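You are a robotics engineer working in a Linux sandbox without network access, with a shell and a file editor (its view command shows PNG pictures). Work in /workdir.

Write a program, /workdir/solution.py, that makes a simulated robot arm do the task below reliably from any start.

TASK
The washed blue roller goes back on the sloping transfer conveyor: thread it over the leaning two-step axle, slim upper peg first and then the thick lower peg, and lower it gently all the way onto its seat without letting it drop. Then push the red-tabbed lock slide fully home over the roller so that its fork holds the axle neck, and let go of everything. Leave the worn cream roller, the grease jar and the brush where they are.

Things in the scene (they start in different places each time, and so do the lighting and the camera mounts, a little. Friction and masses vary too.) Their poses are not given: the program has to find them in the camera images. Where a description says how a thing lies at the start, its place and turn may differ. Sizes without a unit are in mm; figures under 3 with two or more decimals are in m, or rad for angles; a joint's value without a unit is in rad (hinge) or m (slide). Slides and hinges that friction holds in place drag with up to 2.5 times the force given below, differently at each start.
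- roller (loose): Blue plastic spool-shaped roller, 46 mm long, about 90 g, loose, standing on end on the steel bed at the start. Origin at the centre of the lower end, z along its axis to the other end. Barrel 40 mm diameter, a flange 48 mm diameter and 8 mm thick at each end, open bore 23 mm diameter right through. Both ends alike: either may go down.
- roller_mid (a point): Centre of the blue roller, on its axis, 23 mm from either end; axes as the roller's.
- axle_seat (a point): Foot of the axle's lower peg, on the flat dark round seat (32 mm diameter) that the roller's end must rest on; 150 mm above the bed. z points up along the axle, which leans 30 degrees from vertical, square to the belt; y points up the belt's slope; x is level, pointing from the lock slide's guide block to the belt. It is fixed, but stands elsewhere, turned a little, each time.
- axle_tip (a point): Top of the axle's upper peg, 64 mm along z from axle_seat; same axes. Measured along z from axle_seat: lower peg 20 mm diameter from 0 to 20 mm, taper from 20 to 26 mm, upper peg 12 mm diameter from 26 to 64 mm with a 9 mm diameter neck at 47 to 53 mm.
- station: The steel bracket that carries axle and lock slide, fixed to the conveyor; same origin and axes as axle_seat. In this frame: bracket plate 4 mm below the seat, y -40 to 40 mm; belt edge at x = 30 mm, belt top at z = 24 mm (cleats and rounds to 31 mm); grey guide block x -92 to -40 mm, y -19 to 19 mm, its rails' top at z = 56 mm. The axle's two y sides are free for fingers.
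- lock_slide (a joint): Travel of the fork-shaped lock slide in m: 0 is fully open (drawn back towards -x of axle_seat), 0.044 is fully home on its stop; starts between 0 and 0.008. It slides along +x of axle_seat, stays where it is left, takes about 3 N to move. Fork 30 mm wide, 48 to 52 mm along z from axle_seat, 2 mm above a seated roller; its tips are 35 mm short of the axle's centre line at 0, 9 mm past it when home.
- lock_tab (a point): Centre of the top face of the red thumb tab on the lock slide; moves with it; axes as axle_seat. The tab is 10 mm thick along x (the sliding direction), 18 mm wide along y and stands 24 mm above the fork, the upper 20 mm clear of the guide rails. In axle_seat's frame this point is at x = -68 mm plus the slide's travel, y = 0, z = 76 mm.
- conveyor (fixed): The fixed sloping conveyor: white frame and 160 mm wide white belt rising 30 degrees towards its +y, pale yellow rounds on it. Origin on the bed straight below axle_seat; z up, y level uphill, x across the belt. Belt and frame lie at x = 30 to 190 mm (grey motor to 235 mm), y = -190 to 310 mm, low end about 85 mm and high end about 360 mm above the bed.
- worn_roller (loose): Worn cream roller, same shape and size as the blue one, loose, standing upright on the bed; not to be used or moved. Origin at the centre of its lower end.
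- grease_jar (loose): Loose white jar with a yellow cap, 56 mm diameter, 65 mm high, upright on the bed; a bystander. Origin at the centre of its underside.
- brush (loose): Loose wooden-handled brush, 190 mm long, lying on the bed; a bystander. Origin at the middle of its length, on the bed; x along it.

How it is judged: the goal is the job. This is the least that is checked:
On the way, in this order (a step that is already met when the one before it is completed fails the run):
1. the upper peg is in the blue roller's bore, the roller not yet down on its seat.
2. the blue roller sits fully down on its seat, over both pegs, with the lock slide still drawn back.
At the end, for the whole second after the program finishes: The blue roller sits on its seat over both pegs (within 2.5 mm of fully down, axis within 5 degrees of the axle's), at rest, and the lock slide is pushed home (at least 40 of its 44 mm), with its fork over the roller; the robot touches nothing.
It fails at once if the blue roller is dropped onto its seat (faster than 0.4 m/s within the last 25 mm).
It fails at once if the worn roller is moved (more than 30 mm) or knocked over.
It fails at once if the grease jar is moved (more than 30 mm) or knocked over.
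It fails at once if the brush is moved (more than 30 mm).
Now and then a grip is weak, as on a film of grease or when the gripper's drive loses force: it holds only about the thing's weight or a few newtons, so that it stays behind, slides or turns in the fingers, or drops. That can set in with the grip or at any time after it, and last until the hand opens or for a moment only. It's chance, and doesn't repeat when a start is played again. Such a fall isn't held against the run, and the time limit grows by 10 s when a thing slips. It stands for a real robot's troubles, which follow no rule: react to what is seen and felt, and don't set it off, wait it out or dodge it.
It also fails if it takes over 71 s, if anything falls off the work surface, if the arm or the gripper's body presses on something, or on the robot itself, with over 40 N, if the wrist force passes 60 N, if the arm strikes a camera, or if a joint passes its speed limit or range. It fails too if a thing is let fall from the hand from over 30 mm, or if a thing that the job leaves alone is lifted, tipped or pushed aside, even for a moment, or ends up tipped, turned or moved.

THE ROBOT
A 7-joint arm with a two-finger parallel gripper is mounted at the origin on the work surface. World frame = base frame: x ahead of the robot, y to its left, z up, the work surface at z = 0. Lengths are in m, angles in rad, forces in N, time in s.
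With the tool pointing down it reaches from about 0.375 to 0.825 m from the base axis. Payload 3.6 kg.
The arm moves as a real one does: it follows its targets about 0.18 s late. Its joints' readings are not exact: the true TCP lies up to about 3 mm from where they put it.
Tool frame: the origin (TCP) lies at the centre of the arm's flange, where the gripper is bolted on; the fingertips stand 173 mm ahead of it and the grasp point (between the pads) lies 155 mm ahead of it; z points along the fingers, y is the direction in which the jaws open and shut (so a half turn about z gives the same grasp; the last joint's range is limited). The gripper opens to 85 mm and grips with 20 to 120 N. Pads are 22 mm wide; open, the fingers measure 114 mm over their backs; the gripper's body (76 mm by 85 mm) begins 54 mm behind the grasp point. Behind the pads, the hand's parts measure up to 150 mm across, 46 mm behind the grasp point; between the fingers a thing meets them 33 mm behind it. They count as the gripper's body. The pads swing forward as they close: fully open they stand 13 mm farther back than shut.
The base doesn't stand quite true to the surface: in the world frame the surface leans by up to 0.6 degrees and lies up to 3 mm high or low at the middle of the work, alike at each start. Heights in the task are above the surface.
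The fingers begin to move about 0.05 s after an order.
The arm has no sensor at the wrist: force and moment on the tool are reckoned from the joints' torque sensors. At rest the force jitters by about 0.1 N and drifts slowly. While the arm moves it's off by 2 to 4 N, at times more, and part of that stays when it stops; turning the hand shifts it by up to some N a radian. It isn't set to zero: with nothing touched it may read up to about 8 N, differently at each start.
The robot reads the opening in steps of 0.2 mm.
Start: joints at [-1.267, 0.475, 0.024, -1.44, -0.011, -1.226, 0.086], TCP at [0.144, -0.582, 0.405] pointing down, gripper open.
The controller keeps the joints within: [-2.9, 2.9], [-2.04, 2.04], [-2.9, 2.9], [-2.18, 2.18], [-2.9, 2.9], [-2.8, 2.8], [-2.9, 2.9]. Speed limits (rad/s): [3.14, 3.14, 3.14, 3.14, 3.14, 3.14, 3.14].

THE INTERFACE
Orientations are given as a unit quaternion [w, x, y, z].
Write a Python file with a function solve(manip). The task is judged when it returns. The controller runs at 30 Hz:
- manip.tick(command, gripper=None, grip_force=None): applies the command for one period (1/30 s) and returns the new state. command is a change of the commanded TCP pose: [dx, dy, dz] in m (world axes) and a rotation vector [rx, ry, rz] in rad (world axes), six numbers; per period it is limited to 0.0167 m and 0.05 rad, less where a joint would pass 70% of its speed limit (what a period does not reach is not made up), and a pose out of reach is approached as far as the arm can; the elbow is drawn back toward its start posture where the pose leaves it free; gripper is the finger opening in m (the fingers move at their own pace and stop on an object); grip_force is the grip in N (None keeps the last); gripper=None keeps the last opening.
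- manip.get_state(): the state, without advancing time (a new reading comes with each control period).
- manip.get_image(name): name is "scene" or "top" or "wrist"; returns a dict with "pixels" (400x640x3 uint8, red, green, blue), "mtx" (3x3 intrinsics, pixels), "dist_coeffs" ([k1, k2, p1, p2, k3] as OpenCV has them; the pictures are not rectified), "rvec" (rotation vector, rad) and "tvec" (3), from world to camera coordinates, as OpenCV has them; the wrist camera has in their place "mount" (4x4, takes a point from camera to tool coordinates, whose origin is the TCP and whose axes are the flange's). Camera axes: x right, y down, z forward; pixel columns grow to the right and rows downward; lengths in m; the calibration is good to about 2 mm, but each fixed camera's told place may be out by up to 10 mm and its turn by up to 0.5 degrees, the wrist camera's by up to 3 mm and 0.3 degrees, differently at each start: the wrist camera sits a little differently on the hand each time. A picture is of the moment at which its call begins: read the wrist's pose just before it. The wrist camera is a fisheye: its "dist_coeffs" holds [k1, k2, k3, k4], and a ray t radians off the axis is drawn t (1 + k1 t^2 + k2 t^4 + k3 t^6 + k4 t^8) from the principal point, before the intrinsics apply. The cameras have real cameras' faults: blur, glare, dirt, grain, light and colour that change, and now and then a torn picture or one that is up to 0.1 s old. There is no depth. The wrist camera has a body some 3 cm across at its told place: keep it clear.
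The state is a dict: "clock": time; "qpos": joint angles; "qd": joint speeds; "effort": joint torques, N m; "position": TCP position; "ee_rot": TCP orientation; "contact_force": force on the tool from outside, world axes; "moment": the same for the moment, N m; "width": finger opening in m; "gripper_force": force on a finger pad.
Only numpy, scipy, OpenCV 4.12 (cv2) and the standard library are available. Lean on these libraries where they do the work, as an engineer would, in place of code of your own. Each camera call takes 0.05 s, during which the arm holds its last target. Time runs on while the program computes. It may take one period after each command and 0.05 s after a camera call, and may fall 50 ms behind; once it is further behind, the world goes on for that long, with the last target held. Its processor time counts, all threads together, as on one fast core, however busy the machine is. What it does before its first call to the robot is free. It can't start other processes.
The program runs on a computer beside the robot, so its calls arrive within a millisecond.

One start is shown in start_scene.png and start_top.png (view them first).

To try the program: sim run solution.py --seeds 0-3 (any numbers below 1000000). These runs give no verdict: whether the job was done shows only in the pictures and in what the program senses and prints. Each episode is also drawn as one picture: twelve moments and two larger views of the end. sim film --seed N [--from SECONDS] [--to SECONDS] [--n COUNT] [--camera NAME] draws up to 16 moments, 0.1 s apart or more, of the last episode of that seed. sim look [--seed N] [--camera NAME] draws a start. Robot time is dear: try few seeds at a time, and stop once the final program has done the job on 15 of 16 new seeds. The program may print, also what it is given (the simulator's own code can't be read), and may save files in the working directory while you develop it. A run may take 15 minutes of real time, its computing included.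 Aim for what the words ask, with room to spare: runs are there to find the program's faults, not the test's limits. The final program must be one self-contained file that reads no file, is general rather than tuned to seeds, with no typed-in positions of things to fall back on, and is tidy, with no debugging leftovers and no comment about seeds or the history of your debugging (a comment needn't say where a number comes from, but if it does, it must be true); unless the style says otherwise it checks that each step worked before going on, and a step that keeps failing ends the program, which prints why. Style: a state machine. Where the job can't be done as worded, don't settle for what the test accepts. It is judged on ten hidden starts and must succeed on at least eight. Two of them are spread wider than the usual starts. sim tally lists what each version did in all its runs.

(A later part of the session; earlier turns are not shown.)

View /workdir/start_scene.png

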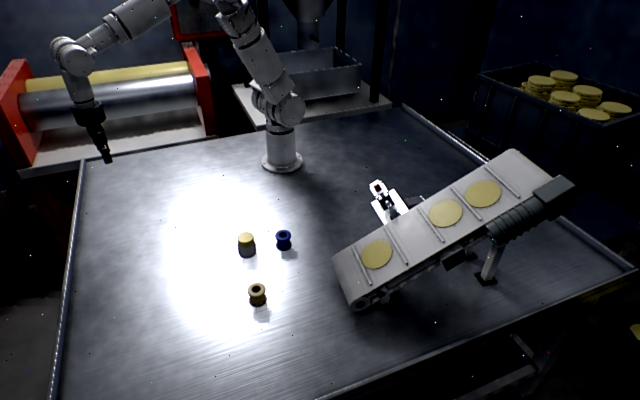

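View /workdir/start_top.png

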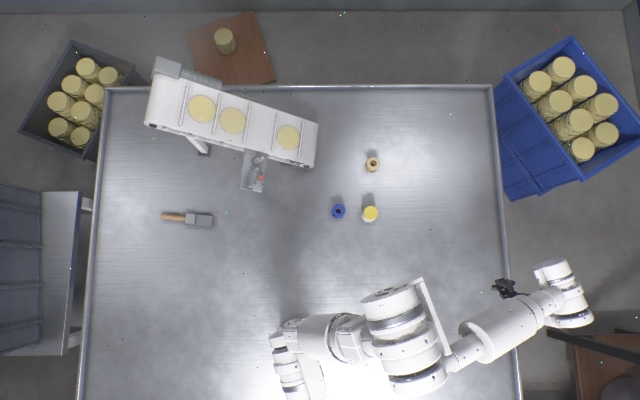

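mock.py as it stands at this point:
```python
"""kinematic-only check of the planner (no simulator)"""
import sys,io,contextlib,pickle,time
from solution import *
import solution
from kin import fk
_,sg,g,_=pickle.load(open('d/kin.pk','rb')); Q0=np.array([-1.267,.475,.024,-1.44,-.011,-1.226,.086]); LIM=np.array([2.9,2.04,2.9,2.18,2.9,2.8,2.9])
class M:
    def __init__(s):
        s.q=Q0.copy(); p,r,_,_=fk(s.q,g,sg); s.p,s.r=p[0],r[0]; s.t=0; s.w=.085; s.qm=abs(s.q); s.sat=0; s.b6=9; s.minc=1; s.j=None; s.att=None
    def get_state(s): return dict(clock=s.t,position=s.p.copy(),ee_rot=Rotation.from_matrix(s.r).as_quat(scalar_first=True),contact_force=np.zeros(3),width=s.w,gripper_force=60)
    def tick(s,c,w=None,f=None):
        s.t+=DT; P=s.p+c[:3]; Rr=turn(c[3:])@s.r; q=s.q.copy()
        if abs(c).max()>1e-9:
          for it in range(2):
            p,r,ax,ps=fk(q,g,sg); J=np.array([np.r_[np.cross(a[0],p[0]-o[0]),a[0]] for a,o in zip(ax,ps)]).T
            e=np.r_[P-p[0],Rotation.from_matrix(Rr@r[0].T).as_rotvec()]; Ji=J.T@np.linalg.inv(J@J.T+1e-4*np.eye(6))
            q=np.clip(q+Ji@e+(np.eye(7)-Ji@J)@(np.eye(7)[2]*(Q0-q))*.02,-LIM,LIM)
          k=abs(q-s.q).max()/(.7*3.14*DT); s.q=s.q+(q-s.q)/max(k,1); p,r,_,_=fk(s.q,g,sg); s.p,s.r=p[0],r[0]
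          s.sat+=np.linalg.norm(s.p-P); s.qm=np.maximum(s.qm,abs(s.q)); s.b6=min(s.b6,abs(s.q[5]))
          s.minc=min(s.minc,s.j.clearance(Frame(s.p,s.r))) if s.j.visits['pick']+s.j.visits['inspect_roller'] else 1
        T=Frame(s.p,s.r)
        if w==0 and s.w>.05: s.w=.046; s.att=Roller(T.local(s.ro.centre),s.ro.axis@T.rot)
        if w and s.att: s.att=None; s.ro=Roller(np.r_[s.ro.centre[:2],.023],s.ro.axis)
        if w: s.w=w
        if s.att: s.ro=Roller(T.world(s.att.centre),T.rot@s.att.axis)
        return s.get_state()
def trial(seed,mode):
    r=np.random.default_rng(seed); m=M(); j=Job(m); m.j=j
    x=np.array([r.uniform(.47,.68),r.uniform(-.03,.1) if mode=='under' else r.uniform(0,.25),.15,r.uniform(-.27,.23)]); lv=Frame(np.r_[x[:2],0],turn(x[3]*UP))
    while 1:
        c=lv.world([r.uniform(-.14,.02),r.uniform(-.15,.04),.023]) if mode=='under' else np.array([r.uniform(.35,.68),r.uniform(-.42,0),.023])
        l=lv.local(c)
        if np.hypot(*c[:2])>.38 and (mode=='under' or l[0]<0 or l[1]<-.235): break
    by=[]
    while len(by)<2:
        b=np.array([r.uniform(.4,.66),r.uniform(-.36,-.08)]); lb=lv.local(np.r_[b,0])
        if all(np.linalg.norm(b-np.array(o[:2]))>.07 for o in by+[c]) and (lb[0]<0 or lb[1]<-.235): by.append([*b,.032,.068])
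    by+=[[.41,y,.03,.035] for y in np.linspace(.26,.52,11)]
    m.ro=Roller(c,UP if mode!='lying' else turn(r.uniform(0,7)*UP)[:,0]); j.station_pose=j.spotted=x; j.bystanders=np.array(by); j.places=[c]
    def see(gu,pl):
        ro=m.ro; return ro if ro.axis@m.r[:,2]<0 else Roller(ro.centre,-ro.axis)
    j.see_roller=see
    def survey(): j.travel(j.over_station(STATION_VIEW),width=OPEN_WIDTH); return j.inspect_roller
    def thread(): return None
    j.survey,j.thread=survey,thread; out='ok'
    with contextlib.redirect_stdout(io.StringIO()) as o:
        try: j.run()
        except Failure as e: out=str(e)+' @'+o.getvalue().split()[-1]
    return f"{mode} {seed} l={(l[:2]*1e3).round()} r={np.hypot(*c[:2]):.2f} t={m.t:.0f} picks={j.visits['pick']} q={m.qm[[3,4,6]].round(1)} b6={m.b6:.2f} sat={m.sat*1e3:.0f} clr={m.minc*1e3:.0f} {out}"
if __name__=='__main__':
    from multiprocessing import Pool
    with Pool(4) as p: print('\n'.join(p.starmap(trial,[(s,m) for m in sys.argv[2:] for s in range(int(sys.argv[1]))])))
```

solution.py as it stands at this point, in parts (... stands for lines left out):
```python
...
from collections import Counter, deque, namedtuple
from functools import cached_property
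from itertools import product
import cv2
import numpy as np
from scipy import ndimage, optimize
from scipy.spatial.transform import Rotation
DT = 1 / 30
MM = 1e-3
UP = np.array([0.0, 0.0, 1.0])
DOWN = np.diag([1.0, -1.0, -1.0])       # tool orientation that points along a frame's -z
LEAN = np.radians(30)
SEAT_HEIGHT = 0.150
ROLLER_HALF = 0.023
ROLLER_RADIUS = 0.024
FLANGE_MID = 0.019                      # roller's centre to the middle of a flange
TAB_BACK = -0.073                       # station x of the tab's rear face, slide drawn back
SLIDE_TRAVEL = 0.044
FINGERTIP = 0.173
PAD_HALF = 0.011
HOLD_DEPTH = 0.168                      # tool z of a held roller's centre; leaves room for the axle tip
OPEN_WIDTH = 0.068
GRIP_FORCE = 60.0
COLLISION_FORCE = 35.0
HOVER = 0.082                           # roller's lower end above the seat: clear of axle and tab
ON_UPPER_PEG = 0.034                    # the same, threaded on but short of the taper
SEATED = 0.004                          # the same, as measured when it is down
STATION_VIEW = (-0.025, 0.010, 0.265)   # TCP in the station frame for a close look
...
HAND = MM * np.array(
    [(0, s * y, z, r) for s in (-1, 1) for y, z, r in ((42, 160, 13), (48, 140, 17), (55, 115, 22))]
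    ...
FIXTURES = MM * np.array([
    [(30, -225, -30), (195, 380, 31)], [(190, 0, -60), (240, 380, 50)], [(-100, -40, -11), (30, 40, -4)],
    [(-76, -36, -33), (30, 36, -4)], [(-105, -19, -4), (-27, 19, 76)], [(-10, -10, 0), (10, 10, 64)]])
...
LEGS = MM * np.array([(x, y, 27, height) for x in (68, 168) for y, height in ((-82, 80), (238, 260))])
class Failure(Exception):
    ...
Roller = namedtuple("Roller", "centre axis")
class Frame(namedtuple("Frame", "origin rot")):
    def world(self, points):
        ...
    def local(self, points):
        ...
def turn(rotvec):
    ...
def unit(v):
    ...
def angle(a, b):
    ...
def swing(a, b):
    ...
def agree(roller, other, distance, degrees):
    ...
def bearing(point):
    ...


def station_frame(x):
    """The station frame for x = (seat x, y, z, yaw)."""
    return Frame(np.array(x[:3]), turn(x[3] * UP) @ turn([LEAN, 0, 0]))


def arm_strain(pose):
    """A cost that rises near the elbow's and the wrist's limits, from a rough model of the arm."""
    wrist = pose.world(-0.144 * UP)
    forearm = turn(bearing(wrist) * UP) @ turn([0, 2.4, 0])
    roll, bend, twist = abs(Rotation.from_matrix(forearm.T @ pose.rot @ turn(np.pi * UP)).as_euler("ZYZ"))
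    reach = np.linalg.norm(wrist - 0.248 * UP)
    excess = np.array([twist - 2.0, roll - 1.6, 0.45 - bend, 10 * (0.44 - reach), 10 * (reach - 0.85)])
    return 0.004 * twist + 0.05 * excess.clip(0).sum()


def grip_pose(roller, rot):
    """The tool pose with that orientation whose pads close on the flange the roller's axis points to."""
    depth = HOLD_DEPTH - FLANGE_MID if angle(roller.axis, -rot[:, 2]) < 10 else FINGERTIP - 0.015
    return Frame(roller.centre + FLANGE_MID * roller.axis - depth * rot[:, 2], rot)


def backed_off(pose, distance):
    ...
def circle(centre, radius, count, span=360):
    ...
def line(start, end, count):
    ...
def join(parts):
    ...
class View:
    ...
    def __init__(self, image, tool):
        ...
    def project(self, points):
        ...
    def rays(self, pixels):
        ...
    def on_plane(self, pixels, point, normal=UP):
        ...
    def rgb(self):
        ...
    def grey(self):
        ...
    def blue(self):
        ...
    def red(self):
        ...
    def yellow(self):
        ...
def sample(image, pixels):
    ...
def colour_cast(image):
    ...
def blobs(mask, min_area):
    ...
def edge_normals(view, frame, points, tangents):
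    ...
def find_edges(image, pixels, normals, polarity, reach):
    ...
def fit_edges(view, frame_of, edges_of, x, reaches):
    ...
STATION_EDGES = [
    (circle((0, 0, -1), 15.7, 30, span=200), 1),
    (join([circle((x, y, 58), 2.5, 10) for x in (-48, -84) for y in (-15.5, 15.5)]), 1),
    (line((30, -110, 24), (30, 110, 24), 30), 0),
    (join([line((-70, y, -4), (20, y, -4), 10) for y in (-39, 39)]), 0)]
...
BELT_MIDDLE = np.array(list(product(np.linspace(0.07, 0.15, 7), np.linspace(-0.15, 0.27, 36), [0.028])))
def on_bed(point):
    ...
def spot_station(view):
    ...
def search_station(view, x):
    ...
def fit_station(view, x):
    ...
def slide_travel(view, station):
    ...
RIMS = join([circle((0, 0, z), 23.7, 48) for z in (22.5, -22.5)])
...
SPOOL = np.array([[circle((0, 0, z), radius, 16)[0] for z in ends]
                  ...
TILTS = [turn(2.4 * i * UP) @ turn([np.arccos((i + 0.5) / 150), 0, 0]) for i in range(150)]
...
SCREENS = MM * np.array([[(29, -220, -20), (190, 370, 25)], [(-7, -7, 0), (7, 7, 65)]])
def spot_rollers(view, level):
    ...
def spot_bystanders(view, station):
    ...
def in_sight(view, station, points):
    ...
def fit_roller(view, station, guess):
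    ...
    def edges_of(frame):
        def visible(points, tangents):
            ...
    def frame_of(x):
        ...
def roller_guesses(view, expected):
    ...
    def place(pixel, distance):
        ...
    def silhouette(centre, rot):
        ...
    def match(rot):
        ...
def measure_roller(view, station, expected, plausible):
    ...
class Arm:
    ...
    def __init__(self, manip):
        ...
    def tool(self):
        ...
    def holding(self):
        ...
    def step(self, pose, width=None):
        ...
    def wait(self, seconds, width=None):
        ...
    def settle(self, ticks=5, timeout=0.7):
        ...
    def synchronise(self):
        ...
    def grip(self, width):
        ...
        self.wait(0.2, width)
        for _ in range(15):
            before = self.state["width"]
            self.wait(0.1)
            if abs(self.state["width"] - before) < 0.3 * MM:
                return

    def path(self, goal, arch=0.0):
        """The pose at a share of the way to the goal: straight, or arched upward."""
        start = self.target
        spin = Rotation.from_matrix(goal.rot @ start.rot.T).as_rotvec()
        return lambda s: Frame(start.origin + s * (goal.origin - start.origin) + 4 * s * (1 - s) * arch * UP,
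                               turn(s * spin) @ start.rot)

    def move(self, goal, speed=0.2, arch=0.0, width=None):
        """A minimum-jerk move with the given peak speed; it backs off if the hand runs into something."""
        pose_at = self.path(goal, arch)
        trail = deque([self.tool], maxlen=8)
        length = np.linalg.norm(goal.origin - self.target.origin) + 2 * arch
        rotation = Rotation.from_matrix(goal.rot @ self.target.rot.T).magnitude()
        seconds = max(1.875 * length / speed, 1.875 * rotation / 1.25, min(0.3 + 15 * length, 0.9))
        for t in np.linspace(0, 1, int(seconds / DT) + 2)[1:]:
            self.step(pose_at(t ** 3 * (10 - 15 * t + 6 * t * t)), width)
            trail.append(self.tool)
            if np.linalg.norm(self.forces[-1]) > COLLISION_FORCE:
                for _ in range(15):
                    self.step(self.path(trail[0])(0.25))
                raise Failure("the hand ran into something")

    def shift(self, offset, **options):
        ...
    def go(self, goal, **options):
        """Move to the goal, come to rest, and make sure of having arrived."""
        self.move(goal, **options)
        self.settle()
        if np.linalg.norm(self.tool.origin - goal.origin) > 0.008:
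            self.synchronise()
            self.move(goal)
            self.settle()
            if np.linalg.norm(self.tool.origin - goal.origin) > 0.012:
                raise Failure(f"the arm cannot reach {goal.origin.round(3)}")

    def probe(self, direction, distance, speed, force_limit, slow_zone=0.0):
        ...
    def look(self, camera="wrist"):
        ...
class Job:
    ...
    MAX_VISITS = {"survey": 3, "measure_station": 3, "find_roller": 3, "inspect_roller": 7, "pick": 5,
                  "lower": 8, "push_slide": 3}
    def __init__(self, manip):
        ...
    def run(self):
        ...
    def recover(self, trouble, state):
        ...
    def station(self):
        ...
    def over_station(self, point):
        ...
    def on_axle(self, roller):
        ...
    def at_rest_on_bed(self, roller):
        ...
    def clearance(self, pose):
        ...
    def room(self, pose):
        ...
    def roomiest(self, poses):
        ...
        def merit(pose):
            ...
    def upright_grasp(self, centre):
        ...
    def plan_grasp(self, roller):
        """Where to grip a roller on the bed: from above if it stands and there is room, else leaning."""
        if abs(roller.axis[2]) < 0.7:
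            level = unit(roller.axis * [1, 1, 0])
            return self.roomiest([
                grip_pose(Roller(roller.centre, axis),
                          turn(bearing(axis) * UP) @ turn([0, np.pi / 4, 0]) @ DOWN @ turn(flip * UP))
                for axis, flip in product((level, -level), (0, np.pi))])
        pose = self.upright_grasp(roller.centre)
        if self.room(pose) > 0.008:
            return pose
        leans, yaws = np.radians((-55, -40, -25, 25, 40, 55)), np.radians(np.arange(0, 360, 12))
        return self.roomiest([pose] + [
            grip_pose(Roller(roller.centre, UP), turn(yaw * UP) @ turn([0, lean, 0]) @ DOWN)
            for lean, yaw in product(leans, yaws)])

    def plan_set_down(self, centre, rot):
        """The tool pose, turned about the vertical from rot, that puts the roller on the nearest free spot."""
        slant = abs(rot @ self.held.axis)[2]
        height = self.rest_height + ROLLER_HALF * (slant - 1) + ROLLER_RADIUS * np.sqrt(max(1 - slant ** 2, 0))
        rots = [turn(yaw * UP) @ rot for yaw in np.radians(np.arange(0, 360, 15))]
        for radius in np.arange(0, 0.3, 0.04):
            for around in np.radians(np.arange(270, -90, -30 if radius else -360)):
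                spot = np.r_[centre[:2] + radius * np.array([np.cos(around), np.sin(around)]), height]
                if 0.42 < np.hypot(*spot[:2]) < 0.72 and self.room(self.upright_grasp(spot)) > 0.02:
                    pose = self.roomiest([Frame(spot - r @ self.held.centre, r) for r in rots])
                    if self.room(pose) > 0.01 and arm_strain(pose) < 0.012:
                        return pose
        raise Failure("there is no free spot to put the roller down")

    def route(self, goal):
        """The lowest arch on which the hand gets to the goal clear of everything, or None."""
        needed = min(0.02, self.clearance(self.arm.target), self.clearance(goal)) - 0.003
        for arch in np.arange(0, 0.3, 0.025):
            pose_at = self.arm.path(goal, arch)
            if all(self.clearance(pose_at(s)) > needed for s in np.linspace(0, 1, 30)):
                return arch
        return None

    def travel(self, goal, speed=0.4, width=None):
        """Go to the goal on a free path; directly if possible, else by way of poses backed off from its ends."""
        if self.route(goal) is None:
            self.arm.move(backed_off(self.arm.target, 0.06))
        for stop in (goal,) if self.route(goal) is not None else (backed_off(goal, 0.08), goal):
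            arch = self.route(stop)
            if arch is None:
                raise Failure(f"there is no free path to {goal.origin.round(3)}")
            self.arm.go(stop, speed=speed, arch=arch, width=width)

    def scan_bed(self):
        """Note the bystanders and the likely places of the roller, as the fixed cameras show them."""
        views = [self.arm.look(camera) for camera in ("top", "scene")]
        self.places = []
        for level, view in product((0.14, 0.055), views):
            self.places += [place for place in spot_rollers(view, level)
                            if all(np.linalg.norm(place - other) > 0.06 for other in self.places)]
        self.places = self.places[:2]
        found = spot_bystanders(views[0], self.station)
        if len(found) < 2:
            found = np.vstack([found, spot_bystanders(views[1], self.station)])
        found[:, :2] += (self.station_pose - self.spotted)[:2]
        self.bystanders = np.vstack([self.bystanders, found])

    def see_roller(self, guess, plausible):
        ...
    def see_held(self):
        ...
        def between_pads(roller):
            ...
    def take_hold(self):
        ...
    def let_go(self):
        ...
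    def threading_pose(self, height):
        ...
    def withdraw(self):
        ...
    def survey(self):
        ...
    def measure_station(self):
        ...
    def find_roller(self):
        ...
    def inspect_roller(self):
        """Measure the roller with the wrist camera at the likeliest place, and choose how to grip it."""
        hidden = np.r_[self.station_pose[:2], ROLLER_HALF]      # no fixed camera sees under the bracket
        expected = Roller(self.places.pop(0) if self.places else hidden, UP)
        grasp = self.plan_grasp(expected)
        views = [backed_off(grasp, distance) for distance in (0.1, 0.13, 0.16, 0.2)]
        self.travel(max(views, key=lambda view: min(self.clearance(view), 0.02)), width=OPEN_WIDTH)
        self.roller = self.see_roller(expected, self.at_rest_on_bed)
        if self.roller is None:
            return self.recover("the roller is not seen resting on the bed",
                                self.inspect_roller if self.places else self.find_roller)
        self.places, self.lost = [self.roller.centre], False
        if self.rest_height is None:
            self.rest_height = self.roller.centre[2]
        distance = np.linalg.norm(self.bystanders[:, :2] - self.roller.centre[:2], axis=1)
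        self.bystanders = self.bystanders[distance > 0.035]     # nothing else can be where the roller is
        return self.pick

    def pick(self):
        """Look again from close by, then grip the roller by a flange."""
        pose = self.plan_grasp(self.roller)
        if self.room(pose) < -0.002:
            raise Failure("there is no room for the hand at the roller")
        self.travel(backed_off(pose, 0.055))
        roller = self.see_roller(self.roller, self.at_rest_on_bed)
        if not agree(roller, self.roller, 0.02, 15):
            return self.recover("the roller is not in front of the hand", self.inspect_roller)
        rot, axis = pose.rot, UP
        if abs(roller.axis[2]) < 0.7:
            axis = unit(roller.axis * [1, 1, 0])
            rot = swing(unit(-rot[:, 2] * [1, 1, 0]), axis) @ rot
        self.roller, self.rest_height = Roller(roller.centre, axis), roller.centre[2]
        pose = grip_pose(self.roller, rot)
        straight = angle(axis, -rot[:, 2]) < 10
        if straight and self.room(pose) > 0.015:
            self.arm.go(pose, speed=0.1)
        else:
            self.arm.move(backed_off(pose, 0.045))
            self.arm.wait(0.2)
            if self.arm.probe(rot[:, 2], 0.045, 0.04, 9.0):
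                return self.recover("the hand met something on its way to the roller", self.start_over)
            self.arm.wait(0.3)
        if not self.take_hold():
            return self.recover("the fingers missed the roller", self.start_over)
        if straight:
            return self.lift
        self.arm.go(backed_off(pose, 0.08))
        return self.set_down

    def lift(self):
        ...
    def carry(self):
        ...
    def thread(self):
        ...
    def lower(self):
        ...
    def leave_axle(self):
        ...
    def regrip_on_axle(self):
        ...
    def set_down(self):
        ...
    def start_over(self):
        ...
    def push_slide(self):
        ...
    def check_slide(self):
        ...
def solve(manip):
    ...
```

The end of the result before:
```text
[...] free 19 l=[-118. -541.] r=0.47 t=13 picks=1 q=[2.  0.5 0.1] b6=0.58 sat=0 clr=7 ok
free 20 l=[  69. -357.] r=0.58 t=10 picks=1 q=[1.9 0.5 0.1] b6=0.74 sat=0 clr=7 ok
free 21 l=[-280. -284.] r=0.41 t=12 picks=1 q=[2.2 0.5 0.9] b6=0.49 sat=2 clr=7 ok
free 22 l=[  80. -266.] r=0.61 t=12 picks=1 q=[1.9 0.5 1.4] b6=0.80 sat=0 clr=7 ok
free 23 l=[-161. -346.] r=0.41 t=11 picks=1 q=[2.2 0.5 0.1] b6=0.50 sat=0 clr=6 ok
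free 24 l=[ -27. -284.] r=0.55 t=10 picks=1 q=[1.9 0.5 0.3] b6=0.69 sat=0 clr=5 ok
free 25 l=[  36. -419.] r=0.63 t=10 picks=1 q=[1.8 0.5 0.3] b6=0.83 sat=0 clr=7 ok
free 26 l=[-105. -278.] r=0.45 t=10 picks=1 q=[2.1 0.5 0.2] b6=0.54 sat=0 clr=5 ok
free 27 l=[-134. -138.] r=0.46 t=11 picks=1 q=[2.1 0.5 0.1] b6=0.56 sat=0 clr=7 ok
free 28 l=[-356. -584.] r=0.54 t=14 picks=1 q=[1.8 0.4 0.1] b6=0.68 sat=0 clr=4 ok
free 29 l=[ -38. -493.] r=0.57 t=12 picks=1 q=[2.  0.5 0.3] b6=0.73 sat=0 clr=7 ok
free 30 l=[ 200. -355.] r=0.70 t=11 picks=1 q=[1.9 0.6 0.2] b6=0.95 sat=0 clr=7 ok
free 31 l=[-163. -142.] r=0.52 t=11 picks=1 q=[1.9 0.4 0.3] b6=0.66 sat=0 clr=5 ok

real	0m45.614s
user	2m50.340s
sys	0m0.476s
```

```bash
cd /workdir; python3 - <<'E'
s=open('solution.py').read()
def rep(a,b):
    global s
    assert s.count(a)==1,(a,s.count(a)); s=s.replace(a,b)
def span(a,b,new):
    global s
    i=s.index(a); j=s.index(b,i); s=s[:i]+new+s[j:]
span("def arm_strain","def grip_pose",'''def arm_strain(pose):
    """A cost that rises near the elbow's and the wrist's limits, from a rough model of the arm."""
    wrist = pose.world(-0.144 * UP)
    forearm = turn(bearing(wrist) * UP) @ turn([0, 2.4, 0])
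    roll, bend, twist = Rotation.from_matrix(forearm.T @ pose.rot @ turn(np.pi * UP)).as_euler("ZYZ")
    forearm_end = wrist + 0.056 * (forearm @ turn(roll * UP))[:, 1]
    reach = np.linalg.norm(forearm_end - 0.248 * UP)
    excess = np.array([abs(twist) - 2.0, abs(roll) - 1.6, 0.45 - bend, 25 * (0.43 - reach), 25 * (reach - 0.85)])
    return 0.004 * abs(twist) + 0.05 * excess.clip(0).sum()


''')
span("    def path(self","    def move(",'''    def path(self, goal, arch=0.0):
        """The pose at a share of the way to the goal: straight, or bent by the arch vector at its middle."""
        start = self.target
        spin = Rotation.from_matrix(goal.rot @ start.rot.T).as_rotvec()
        return lambda s: Frame(start.origin + s * (goal.origin - start.origin) + 4 * s * (1 - s) * arch,
                               turn(s * spin) @ start.rot)

''')
rep("self.target.origin) + 2 * arch","self.target.origin) + 2 * np.linalg.norm(arch)")
span("    def route(self","    def scan_bed",'''    def route(self, goal):
        """The slightest arch, upward or away from the belt too, that gets to the goal clear of everything."""
        at_ends = min(self.clearance(self.arm.target), self.clearance(goal))
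        away = -self.station.rot[:, 0]
        for margin in (0.02, 0.008):
            needed = min(margin, at_ends - 0.003)
            for height, aside in product(np.arange(0, 0.25, 0.03), (0, 0.4, 1)):
                arch = height * unit(UP + aside * away)
                pose_at = self.arm.path(goal, arch)
                if all(self.clearance(pose_at(s)) > needed for s in np.linspace(0, 1, 30)):
                    return arch
        return None

    def travel(self, goal, speed=0.4, width=None):
        """Go to the goal on a free path; if there is none, back off first and try again."""
        arch = self.route(goal)
        retreat = backed_off(self.arm.target, 0.05)
        if arch is None and self.clearance(retreat) > 0.005:
            self.arm.move(retreat)
            arch = self.route(goal)
        if arch is None:
            raise Failure(f"there is no free path to {goal.origin.round(3)}")
        self.arm.go(goal, speed=speed, arch=arch, width=width)

''')
rep('''                grip_pose(Roller(roller.centre, axis),
                          turn(bearing(axis) * UP) @ turn([0, np.pi / 4, 0]) @ DOWN @ turn(flip * UP))
                for axis, flip in product((level, -level), (0, np.pi))])''','''                grip_pose(Roller(roller.centre, axis),
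                          turn(bearing(axis) * UP) @ turn([0, lean, 0]) @ DOWN @ turn(flip * UP))
                for axis, lean, flip in product((level, -level), np.radians((45, 33)), (0, np.pi))])''')
rep("np.radians((-55, -40, -25, 25, 40, 55)), np.radians(np.arange(0, 360, 12))","np.radians((-58, -48, -36, -22, 22, 36, 48, 58)), np.radians(np.arange(0, 360, 10))")
rep("max(views, key=lambda view: min(self.clearance(view), 0.02))","max(views, key=lambda view: min(self.clearance(view), 0.02) - arm_strain(view))")
rep("for distance in (0.1, 0.13, 0.16, 0.2)]","for distance in (0.1, 0.08, 0.15, 0.2)]")
rep('''        if np.linalg.norm(self.tool.origin - goal.origin) > 0.008:
            self.synchronise()
            self.move(goal)
            self.settle()
            if np.linalg.norm(self.tool.origin - goal.origin) > 0.012:
                raise Failure(f"the arm cannot reach {goal.origin.round(3)}")
''','''        for tolerance in (0.008, 0.008):
            if np.linalg.norm(self.tool.origin - goal.origin) < tolerance:
                return
            self.synchronise()
            self.move(goal, speed=0.1)
            self.settle()
        if np.linalg.norm(self.tool.origin - goal.origin) > 0.01:
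            raise Failure(f"the arm cannot reach {goal.origin.round(3)}")
'''.replace("for tolerance in (0.008, 0.008):","for _ in range(2):").replace("< tolerance","< 0.008"))
open('solution.py','w').write(s)
E
sed -i "s/out=str(e)+' @'+o.getvalue().split()\[-1\]/out=str(e)+' @'+o.getvalue().split()[-1]+(' room %.0f'%(1e3*j.room(j.plan_grasp(m.ro))) if 'room' in str(e) else '')/" mock.py
time OMP_NUM_THREADS=1 python3 mock.py 48 under lying > o.txt; grep -v ' ok$' o.txt; echo; grep -E 'clr=-|sat=[0-9]{2}' o.txt | grep ' ok$'; grep -c ' ok$' o.txt
```

```text
under 1 l=[ 12. -91.] r=0.57 t=5 picks=1 q=[2.1 0.5 0.2] b6=0.57 sat=0 clr=9 there is no room for the hand at the roller @pick room -11
under 11 l=[   9. -137.] r=0.52 t=5 picks=1 q=[2.2 0.5 0.4] b6=0.59 sat=0 clr=19 there is no free path to [ 0.43  -0.101  0.239] @pick
under 14 l=[ -2. -28.] r=0.64 t=10 picks=1 q=[2.  1.7 2.6] b6=0.81 sat=0 clr=2 there is no free spot to put the roller down @set_down
under 23 l=[-122.  -26.] r=0.49 t=29 picks=1 q=[2.2 2.9 2.9] b6=0.01 sat=544 clr=-48 the arm cannot reach [ 0.423 -0.026  0.291] @inspect_roller
under 29 l=[ -98. -125.] r=0.39 t=12 picks=1 q=[2.2 0.5 0.4] b6=0.46 sat=120 clr=-2 the arm cannot reach [ 0.382 -0.089  0.191] @pick
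under 34 l=[-36. -58.] r=0.43 t=10 picks=1 q=[2.2 0.7 1.8] b6=0.49 sat=80 clr=-8 the arm cannot reach [ 0.376 -0.03   0.239] @pick
under 35 l=[  11. -132.] r=0.59 t=5 picks=1 q=[2.  0.4 0.5] b6=0.66 sat=0 clr=19 there is no free path to [ 0.499 -0.111  0.239] @pick
under 43 l=[ -6. -38.] r=0.59 t=4 picks=0 q=[1.7 0.5 0.2] b6=1.19 sat=0 clr=19 there is no free path to [ 0.402 -0.129  0.168] @inspect_roller
under 44 l=[  15. -119.] r=0.52 t=4 picks=0 q=[1.8 0.5 0.4] b6=1.22 sat=0 clr=19 there is no free path to [ 0.415 -0.132  0.263] @inspect_roller
under 45 l=[-10. -53.] r=0.59 t=4 picks=0 q=[1.7 0.4 0.4] b6=1.23 sat=0 clr=19 there is no free path to [ 0.411 -0.116  0.168] @inspect_roller
lying 0 l=[  51. -254.] r=0.62 t=6 picks=1 q=[1.8 0.5 1.4] b6=1.00 sat=0 clr=19 there is no room for the hand at the roller @pick room -22
lying 2 l=[-176. -221.] r=0.42 t=5 picks=1 q=[2.1 0.4 0.4] b6=0.78 sat=0 clr=19 there is no room for the hand at the roller @pick room -3
lying 3 l=[  -4. -443.] r=0.66 t=11 picks=1 q=[1.9 0.6 0.8] b6=1.08 sat=0 clr=19 there is no free spot to put the roller down @set_down
lying 4 l=[-348. -223.] r=0.41 t=11 picks=1 q=[2.1 0.4 0.3] b6=0.78 sat=0 clr=-1 there is no free spot to put the roller down @set_down
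lying 5 l=[-187. -602.] r=0.60 t=12 picks=1 q=[1.8 0.4 0.6] b6=0.98 sat=0 clr=19 there is no free spot to put the roller down @set_down
lying 6 l=[-101. -100.] r=0.47 t=11 picks=1 q=[2.1 1.2 1. ] b6=0.55 sat=0 clr=19 there is no free spot to put the roller down @set_down
lying 7 l=[-237. -494.] r=0.52 t=12 picks=1 q=[1.9 0.4 0.3] b6=0.88 sat=0 clr=19 there is no free spot to put the roller down @set_down
lying 8 l=[ 104. -292.] r=0.61 t=11 picks=1 q=[2.2 0.5 1. ] b6=0.00 sat=165 clr=19 the arm cannot reach [ 0.478 -0.083  0.202] @pick
lying 10 l=[-306. -215.] r=0.45 t=10 picks=1 q=[2.  0.4 0.3] b6=0.81 sat=0 clr=19 there is no free spot to put the roller down @set_down
lying 11 l=[-152. -478.] r=0.51 t=11 picks=1 q=[1.9 0.5 0.7] b6=0.87 sat=0 clr=19 there is no free spot to put the roller down @set_down
lying 13 l=[-295. -567.] r=0.58 t=18 picks=1 q=[2.2 0.7 1. ] b6=0.00 sat=111 clr=19 the arm cannot reach [ 0.371 -0.355  0.166] @set_down
lying 14 l=[ -30. -239.] r=0.65 t=5 picks=1 q=[1.7 0.4 0.7] b6=1.05 sat=0 clr=19 there is no room for the hand at the roller @pick room -25
lying 15 l=[-212. -407.] r=0.41 t=12 picks=1 q=[2.2 1.  0.8] b6=0.72 sat=69 clr=19 the arm cannot reach [ 0.25  -0.25   0.202] @pick
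lying 16 l=[ -62. -288.] r=0.49 t=10 picks=1 q=[1.9 0.5 0.3] b6=0.85 sat=0 clr=9 there is no free spot to put the roller down @set_down
lying 19 l=[-118. -541.] r=0.47 t=11 picks=1 q=[2.2 1.1 2.1] b6=0.38 sat=118 clr=19 the arm cannot reach [ 0.236 -0.307  0.202] @pick
lying 20 l=[  69. -357.] r=0.58 t=10 picks=1 q=[1.9 0.5 0.2] b6=0.95 sat=0 clr=19 there is no free spot to put the roller down @set_down
lying 21 l=[-280. -284.] r=0.41 t=19 picks=1 q=[2.2 1.4 2.3] b6=0.00 sat=103 clr=16 the arm cannot reach [ 0.393 -0.241  0.166] @set_down
lying 22 l=[  80. -266.] r=0.61 t=6 picks=1 q=[1.9 0.5 1.3] b6=0.96 sat=0 clr=19 there is no room for the hand at the roller @pick room -4
lying 23 l=[-161. -346.] r=0.41 t=5 picks=1 q=[2.1 0.5 0.1] b6=0.78 sat=0 clr=17 there is no room for the hand at the roller @pick room -15
lying 24 l=[ -27. -284.] r=0.55 t=5 picks=1 q=[1.9 0.5 0.3] b6=0.91 sat=0 clr=19 there is no room for the hand at the roller @pick room -10
lying 25 l=[  36. -419.] r=0.63 t=10 picks=1 q=[1.8 0.5 0.7] b6=1.03 sat=0 clr=19 there is no free spot to put the roller down @set_down
lying 26 l=[-105. -278.] r=0.45 t=10 picks=1 q=[2.  0.5 0.5] b6=0.80 sat=0 clr=19 there is no free spot to put the roller down @set_down
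lying 27 l=[-134. -138.] r=0.46 t=13 picks=1 q=[2.2 1.6 2.2] b6=0.06 sat=439 clr=18 the arm cannot reach [ 0.329 -0.071  0.202] @pick
lying 28 l=[-356. -584.] r=0.54 t=12 picks=1 q=[1.8 0.4 0.1] b6=0.91 sat=0 clr=19 there is no free spot to put the roller down @set_down
lying 29 l=[ -38. -493.] r=0.57 t=17 picks=1 q=[2.2 0.8 1.4] b6=0.00 sat=110 clr=19 the arm cannot reach [ 0.308 -0.389  0.166] @set_down
lying 31 l=[-163. -142.] r=0.52 t=10 picks=1 q=[1.8 0.4 0.5] b6=0.89 sat=0 clr=13 there is no free spot to put the roller down @set_down
lying 36 l=[ -65. -225.] r=0.50 t=5 picks=1 q=[1.9 0.4 0.4] b6=0.86 sat=0 clr=19 there is no room for the hand at the roller @pick room -22
lying 38 l=[-21. -89.] r=0.56 t=11 picks=1 q=[2.2 2.2 2.8] b6=0.45 sat=254 clr=16 the arm cannot reach [ 0.395 -0.07   0.174] @pick
lying 39 l=[ -59. -330.] r=0.48 t=11 picks=1 q=[1.9 0.5 1. ] b6=0.85 sat=0 clr=16 there is no free spot to put the roller down @set_down
lying 40 l=[-309. -247.] r=0.39 t=11 picks=1 q=[2.1 0.4 0.4] b6=0.76 sat=0 clr=4 there is no free spot to put the roller down @set_down
lying 42 l=[-129. -476.] r=0.69 t=11 picks=1 q=[1.7 0.4 0.6] b6=1.14 sat=0 clr=19 there is no free spot to put the roller down @set_down
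lying 43 l=[-147. -158.] r=0.44 t=5 picks=1 q=[2.  0.5 0.1] b6=0.79 sat=0 clr=17 there is no room for the hand at the roller @pick room -15
lying 44 l=[ 202. -404.] r=0.76 t=12 picks=1 q=[1.9 0.7 1.1] b6=0.97 sat=0 clr=15 there is no free spot to put the roller down @set_down
lying 45 l=[ -10. -339.] r=0.65 t=6 picks=1 q=[1.8 0.4 1.2] b6=1.22 sat=0 clr=19 there is no room for the hand at the roller @pick room -15
lying 46 l=[-98. -61.] r=0.56 t=18 picks=1 q=[2.2 1.8 2.9] b6=0.00 sat=526 clr=-22 the arm cannot reach [0.47  0.119 0.174] @pick
lying 47 l=[-234. -211.] r=0.38 t=11 picks=1 q=[2.2 0.6 0.4] b6=0.75 sat=0 clr=19 there is no free spot to put the roller down @set_down

under 4 l=[-127.  -35.] r=0.55 t=29 picks=2 q=[2.2 1.6 0.9] b6=0.63 sat=16 clr=7 ok
under 24 l=[-59. -43.] r=0.48 t=22 picks=2 q=[1.8 0.6 0.8] b6=0.68 sat=0 clr=-21 ok
under 37 l=[-28. -89.] r=0.57 t=22 picks=2 q=[2.1 0.7 1.8] b6=0.35 sat=0 clr=-3 ok
lying 12 l=[ -23. -522.] r=0.49 t=26 picks=2 q=[2.2 1.2 2.3] b6=0.18 sat=20 clr=7 ok
lying 17 l=[-179. -368.] r=0.58 t=29 picks=2 q=[2.1 1.6 2.5] b6=0.54 sat=22 clr=6 ok
lying 18 l=[  25. -328.] r=0.56 t=27 picks=2 q=[2.2 1.3 1.9] b6=0.15 sat=61 clr=5 ok
lying 32 l=[ -25. -278.] r=0.48 t=27 picks=2 q=[2.2 1.1 2.3] b6=0.43 sat=31 clr=8 ok
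50

real	0m53.144s
user	3m23.522s
sys	0m0.272s
```

```bash
cd /workdir; python3 - <<'E'
s=open('solution.py').read()
def rep(a,b):
    global s
    assert s.count(a)==1,(a,s.count(a)); s=s.replace(a,b)
rep('''for axis, lean, flip in product((level, -level), np.radians((45, 33)), (0, np.pi))])''','''for axis, (lean, flip) in product((level, -level), np.radians([(45, 0), (45, 180), (33, 180)]))])''')
rep("arm_strain(pose) < 0.012","arm_strain(pose) < 0.025")
rep('''        self.arm.go(backed_off(pose, 0.08))
        return self.set_down
''','''        back = -rot[:, 2]
        ways_out = (0.08 * back, 0.08 * unit(back * [1, 1, 0]) + 0.015 * UP)
        way = max(ways_out, key=lambda way: min(
            self.clearance(Frame(pose.origin + s * way, rot)) for s in (0.33, 0.67, 1)))
        self.arm.go(Frame(pose.origin + way, rot))
        return self.set_down
''')
open('solution.py','w').write(s)
E
cat > t21.py <<'E'
from mock import *
np.set_printoptions(precision=2,suppress=True)
ro=Job.route
def route(s,g):
    a=ro(s,g); print('   route',s.station.local(g.origin),'z',g.rot[:,2],'x',g.rot[:,0],'ends',round(s.clearance(s.arm.target),3),round(s.clearance(g),3),'strain',round(arm_strain(g),3),a,s.arm.manip.q,file=sys.stderr); return a
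Job.route=route
for k in (14,23,24,35,43,45): print(trial(k,'under'),file=sys.stderr)
E
python3 t21.py;  OMP_NUM_THREADS=1 python3 mock.py 48 under lying > o.txt; grep -v ' ok$' o.txt | grep -v 'no room'; echo; grep -E 'clr=-' o.txt | grep ' ok$'; grep ' ok$' o.txt | cut -c1-5 | uniq -c
```

```text
under 11 l=[   9. -137.] r=0.52 t=5 picks=1 q=[2.2 0.5 0.4] b6=0.59 sat=0 clr=19 there is no free path to [ 0.43  -0.101  0.239] @pick
under 23 l=[-122.  -26.] r=0.49 t=23 picks=1 q=[2.2 2.9 1.2] b6=0.00 sat=644 clr=-48 the arm cannot reach [0.423 0.084 0.138] @set_down
under 29 l=[ -98. -125.] r=0.39 t=12 picks=1 q=[2.2 0.5 0.4] b6=0.46 sat=120 clr=-2 the arm cannot reach [ 0.382 -0.089  0.191] @pick
under 34 l=[-36. -58.] r=0.43 t=10 picks=1 q=[2.2 0.7 1.8] b6=0.49 sat=80 clr=-8 the arm cannot reach [ 0.376 -0.03   0.239] @pick
under 35 l=[  11. -132.] r=0.59 t=5 picks=1 q=[2.  0.4 0.5] b6=0.66 sat=0 clr=19 there is no free path to [ 0.499 -0.111  0.239] @pick
under 43 l=[ -6. -38.] r=0.59 t=4 picks=0 q=[1.7 0.5 0.2] b6=1.19 sat=0 clr=19 there is no free path to [ 0.402 -0.129  0.168] @inspect_roller
under 44 l=[  15. -119.] r=0.52 t=4 picks=0 q=[1.8 0.5 0.4] b6=1.22 sat=0 clr=19 there is no free path to [ 0.415 -0.132  0.263] @inspect_roller
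under 45 l=[-10. -53.] r=0.59 t=4 picks=0 q=[1.7 0.4 0.4] b6=1.23 sat=0 clr=19 there is no free path to [ 0.411 -0.116  0.168] @inspect_roller
lying 8 l=[ 104. -292.] r=0.61 t=11 picks=1 q=[2.2 0.5 1. ] b6=0.00 sat=165 clr=19 the arm cannot reach [ 0.478 -0.083  0.202] @pick
lying 11 l=[-152. -478.] r=0.51 t=18 picks=1 q=[2.2 1.1 2. ] b6=0.00 sat=139 clr=19 the arm cannot reach [ 0.223 -0.404  0.166] @set_down
lying 13 l=[-295. -567.] r=0.58 t=18 picks=1 q=[2.2 0.7 1. ] b6=0.00 sat=111 clr=19 the arm cannot reach [ 0.371 -0.355  0.166] @set_down
lying 15 l=[-212. -407.] r=0.41 t=12 picks=1 q=[2.2 1.2 0.5] b6=0.77 sat=64 clr=19 the arm cannot reach [ 0.22  -0.268  0.174] @pick
lying 17 l=[-179. -368.] r=0.58 t=72 picks=5 q=[2.1 1.6 2.9] b6=0.32 sat=2 clr=-11 step 'set_down' keeps failing: the roller has shifted too far in the fingers @fingers
lying 19 l=[-118. -541.] r=0.47 t=11 picks=1 q=[2.2 1.1 2.1] b6=0.38 sat=118 clr=19 the arm cannot reach [ 0.236 -0.307  0.202] @pick
lying 20 l=[  69. -357.] r=0.58 t=15 picks=1 q=[2.2 0.5 0.9] b6=0.01 sat=51 clr=10 the arm cannot reach [ 0.467 -0.248  0.166] @set_down
lying 27 l=[-134. -138.] r=0.46 t=13 picks=1 q=[2.2 1.6 2.2] b6=0.06 sat=439 clr=18 the arm cannot reach [ 0.329 -0.071  0.202] @pick
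lying 31 l=[-163. -142.] r=0.52 t=16 picks=1 q=[2.2 0.7 1.6] b6=0.00 sat=39 clr=13 the arm cannot reach [ 0.439 -0.233  0.166] @set_down
lying 38 l=[-21. -89.] r=0.56 t=11 picks=1 q=[2.2 2.2 2.8] b6=0.45 sat=254 clr=16 the arm cannot reach [ 0.395 -0.07   0.174] @pick
lying 40 l=[-309. -247.] r=0.39 t=25 picks=1 q=[2.2 0.8 2.9] b6=0.47 sat=248 clr=-11 the arm cannot reach [ 0.293 -0.264  0.14 ] @set_down
lying 46 l=[-98. -61.] r=0.56 t=18 picks=1 q=[2.2 1.8 2.9] b6=0.00 sat=526 clr=-22 the arm cannot reach [0.47  0.119 0.174] @pick

under 24 l=[-59. -43.] r=0.48 t=22 picks=2 q=[1.8 0.6 0.8] b6=0.68 sat=0 clr=-21 ok
under 37 l=[-28. -89.] r=0.57 t=22 picks=2 q=[2.1 0.7 1.8] b6=0.35 sat=0 clr=-3 ok
     39 under
     26 lying
   route [-0.03  0.01  0.27] z [-0.04  0.5  -0.87] x [1.   0.08 0.  ] ends 0.51 0.019 strain 0.003 [0. 0. 0.] [-1.27  0.47  0.02 -1.44 -0.01 -1.23  0.09]
   route [-0.22 -0.13  0.14] z [ 0.65  0.55 -0.53] x [0.41 0.34 0.85] ends 0.019 0.032 strain 0.022 [-0.06 -0.01  0.06] [-0.38  0.59  0.27 -1.28  0.36 -1.42 -0.3 ]
   route [-0.15 -0.11  0.07] z [ 0.65  0.55 -0.53] x [0.41 0.34 0.85] ends 0.032 0.005 strain 0.021 [0. 0. 0.] [-0.77  0.59  0.17 -2.02  1.4  -0.89 -2.48]
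   route [-0.29 -0.26  0.13] z [ 0.73  0.42 -0.53] x [0.46 0.27 0.85] ends 0.006 0.029 strain 0.023 [0.   0.   0.09] [-0.54  0.7   0.02 -1.95  1.57 -0.91 -2.56]
   route [-0.17 -0.13  0.24] z [ 0.  0. -1.] x [0.94 0.34 0.  ] ends 0.085 0.065 strain 0.003 [0. 0. 0.] [-1.01  0.74 -0.03 -1.97  1.35 -1.08 -2.65]
   route [-0.17 -0.15  0.2 ] z [ 0.  0. -1.] x [0.94 0.34 0.  ] ends 0.065 0.036 strain 0.003 [0. 0. 0.] [-0.09  0.59 -0.4  -1.67  0.3  -0.92 -0.97]
   route [-0.   -0.    0.27] z [-0.04  0.5  -0.87] x [1.   0.08 0.  ] ends 0.044 0.007 strain 0.003 [0.   0.   0.06] [-0.31  0.52 -0.08 -1.76  0.08 -0.85 -0.78]
under 14 l=[ -2. -28.] r=0.64 t=23 picks=2 q=[2.  1.7 2.7] b6=0.67 sat=7 clr=2 ok
   route [-0.02  0.01  0.27] z [ 0.1   0.49 -0.87] x [ 0.98 -0.2   0.  ] ends 0.481 0.019 strain 0.002 [0. 0. 0.] [-1.27  0.47  0.02 -1.44 -0.01 -1.23  0.09]
   route [-0.22 -0.23  0.23] z [ 0.42  0.73 -0.53] x [-0.26 -0.46 -0.85] ends 0.019 0.067 strain 0.003 [0.   0.   0.03] [-0.35  0.41  0.25 -1.57  0.46 -1.16 -0.09]
   route [-0.18 -0.17  0.1 ] z [ 0.42  0.73 -0.53] x [-0.26 -0.46 -0.85] ends 0.067 0.04 strain 0.003 [0. 0. 0.] [-0.74  0.55 -0.08 -2.03  1.06 -1.28  0.55]
   route [-0.2  -0.01 -0.01] z [ 0.22 -0.82 -0.53] x [-0.14  0.51 -0.85] ends 0.042 0.03 strain 0.027 [-0.08  0.02  0.08] [-0.59  0.67 -0.   -2.09  1.29 -1.08  0.43]
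under 23 l=[-122.  -26.] r=0.49 t=23 picks=1 q=[2.2 2.9 1.2] b6=0.00 sat=644 clr=-48 the arm cannot reach [0.42 0.08 0.14] @set_down
   route [-0.03  0.01  0.27] z [-0.01  0.5  -0.87] x [1.   0.02 0.  ] ends 0.471 0.019 strain 0.003 [0. 0. 0.] [-1.27  0.47  0.02 -1.44 -0.01 -1.23  0.09]
   route [-0.03 -0.13  0.28] z [-0.1   0.58 -0.81] x [ 0.14 -0.8  -0.59] ends 0.019 0.081 strain 0.002 [0. 0. 0.] [-0.45  0.37  0.27 -1.63  0.43 -1.29 -0.36]
   route [-0.04 -0.11  0.14] z [-0.1   0.58 -0.81] x [ 0.14 -0.8  -0.59] ends 0.081 0.004 strain 0.003 [0. 0. 0.] [-0.43  0.61 -0.05 -1.44  0.51 -1.53  0.78]
   route [-0.03 -0.28  0.2 ] z [-0.15  0.57 -0.81] x [ 0.21 -0.78 -0.59] ends -0.013 0.035 strain 0.002 [0.   0.   0.03] [-0.37  0.65  0.01 -1.65  0.55 -1.25  0.74]
   route [-0.05 -0.15  0.25] z [ 0.  0. -1.] x [ 0.91 -0.42  0.  ] ends 0.06 0.074 strain 0.0 [0. 0. 0.] [-0.63  0.87  0.03 -1.28  0.37 -1.5   0.58]
   route [-0.05 -0.17  0.21] z [ 0.  0. -1.] x [ 0.91 -0.42  0.  ] ends 0.074 0.05 strain 0.0 [0. 0. 0.] [-0.35  0.48 -0.   -1.76  0.   -0.9   0.08]
   route [-0.   -0.    0.27] z [-0.01  0.5  -0.87] x [1.   0.02 0.  ] ends 0.048 0.007 strain 0.003 [0.   0.   0.03] [-0.37  0.5   0.02 -1.77 -0.01 -0.87  0.1 ]
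under 24 l=[-59. -43.] r=0.48 t=22 picks=2 q=[1.8 0.6 0.8] b6=0.68 sat=0 clr=-21 ok
   route [-0.03  0.01  0.27] z [-0.1   0.49 -0.87] x [0.98 0.2  0.  ] ends 0.397 0.019 strain 0.003 [0. 0. 0.] [-1.27  0.47  0.02 -1.44 -0.01 -1.23  0.09]
   route [-0.12  0.    0.26] z [ 0.37  0.07 -0.93] x [0.91 0.16 0.37] ends 0.019 0.026 strain 0.004 [0.   0.   0.03] [-0.42  0.43  0.28 -1.54  0.38 -1.38 -0.46]
   route [-0.07 -0.07  0.14] z [ 0.37  0.07 -0.93] x [0.91 0.16 0.37] ends 0.026 0.022 strain 0.005 None [-0.25  0.16  0.05 -1.97  0.22 -0.66 -0.53]
   route [-0.07 -0.07  0.14] z [ 0.37  0.07 -0.93] x [0.91 0.16 0.37] ends 0.06 0.022 strain 0.005 None [-0.26  0.08  0.03 -1.93  0.21 -0.78 -0.52]
under 35 l=[  11. -132.] r=0.59 t=5 picks=1 q=[2.  0.4 0.5] b6=0.66 sat=0 clr=19 there is no free path to [ 0.5  -0.11  0.24] @pick
   route [-0.03  0.01  0.27] z [ 0.13  0.48 -0.87] x [ 0.97 -0.26  0.  ] ends 0.427 0.019 strain 0.002 [0. 0. 0.] [-1.27  0.47  0.02 -1.44 -0.01 -1.23  0.09]
   route [-0.17 -0.12  0.09] z [ 0.8   0.29 -0.53] x [0.5  0.18 0.85] ends 0.019 0.014 strain 0.088 None [-0.48  0.42  0.25 -1.56  0.45 -1.21 -0.16]
   route [-0.17 -0.12  0.09] z [ 0.8   0.29 -0.53] x [0.5  0.18 0.85] ends 0.067 0.014 strain 0.088 None [-0.45  0.4   0.14 -1.46  0.48 -1.34 -0.18]
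under 43 l=[ -6. -38.] r=0.59 t=4 picks=0 q=[1.7 0.5 0.2] b6=1.19 sat=0 clr=19 there is no free path to [ 0.4  -0.13  0.17] @inspect_roller
   route [-0.03  0.01  0.27] z [-0.06  0.5  -0.87] x [0.99 0.11 0.  ] ends 0.479 0.019 strain 0.003 [0. 0. 0.] [-1.27  0.47  0.02 -1.44 -0.01 -1.23  0.09]
   route [-0.2  -0.11  0.08] z [ 0.73  0.42 -0.53] x [-0.46 -0.26 -0.85] ends 0.019 0.012 strain 0.046 None [-0.38  0.49  0.27 -1.45  0.39 -1.36 -0.35]
   route [-0.2  -0.11  0.08] z [ 0.73  0.42 -0.53] x [-0.46 -0.26 -0.85] ends 0.067 0.012 strain 0.046 None [-0.34  0.49  0.16 -1.34  0.42 -1.5  -0.37]
under 45 l=[-10. -53.] r=0.59 t=4 picks=0 q=[1.7 0.4 0.4] b6=1.23 sat=0 clr=19 there is no free path to [ 0.41 -0.12  0.17] @inspect_roller
```

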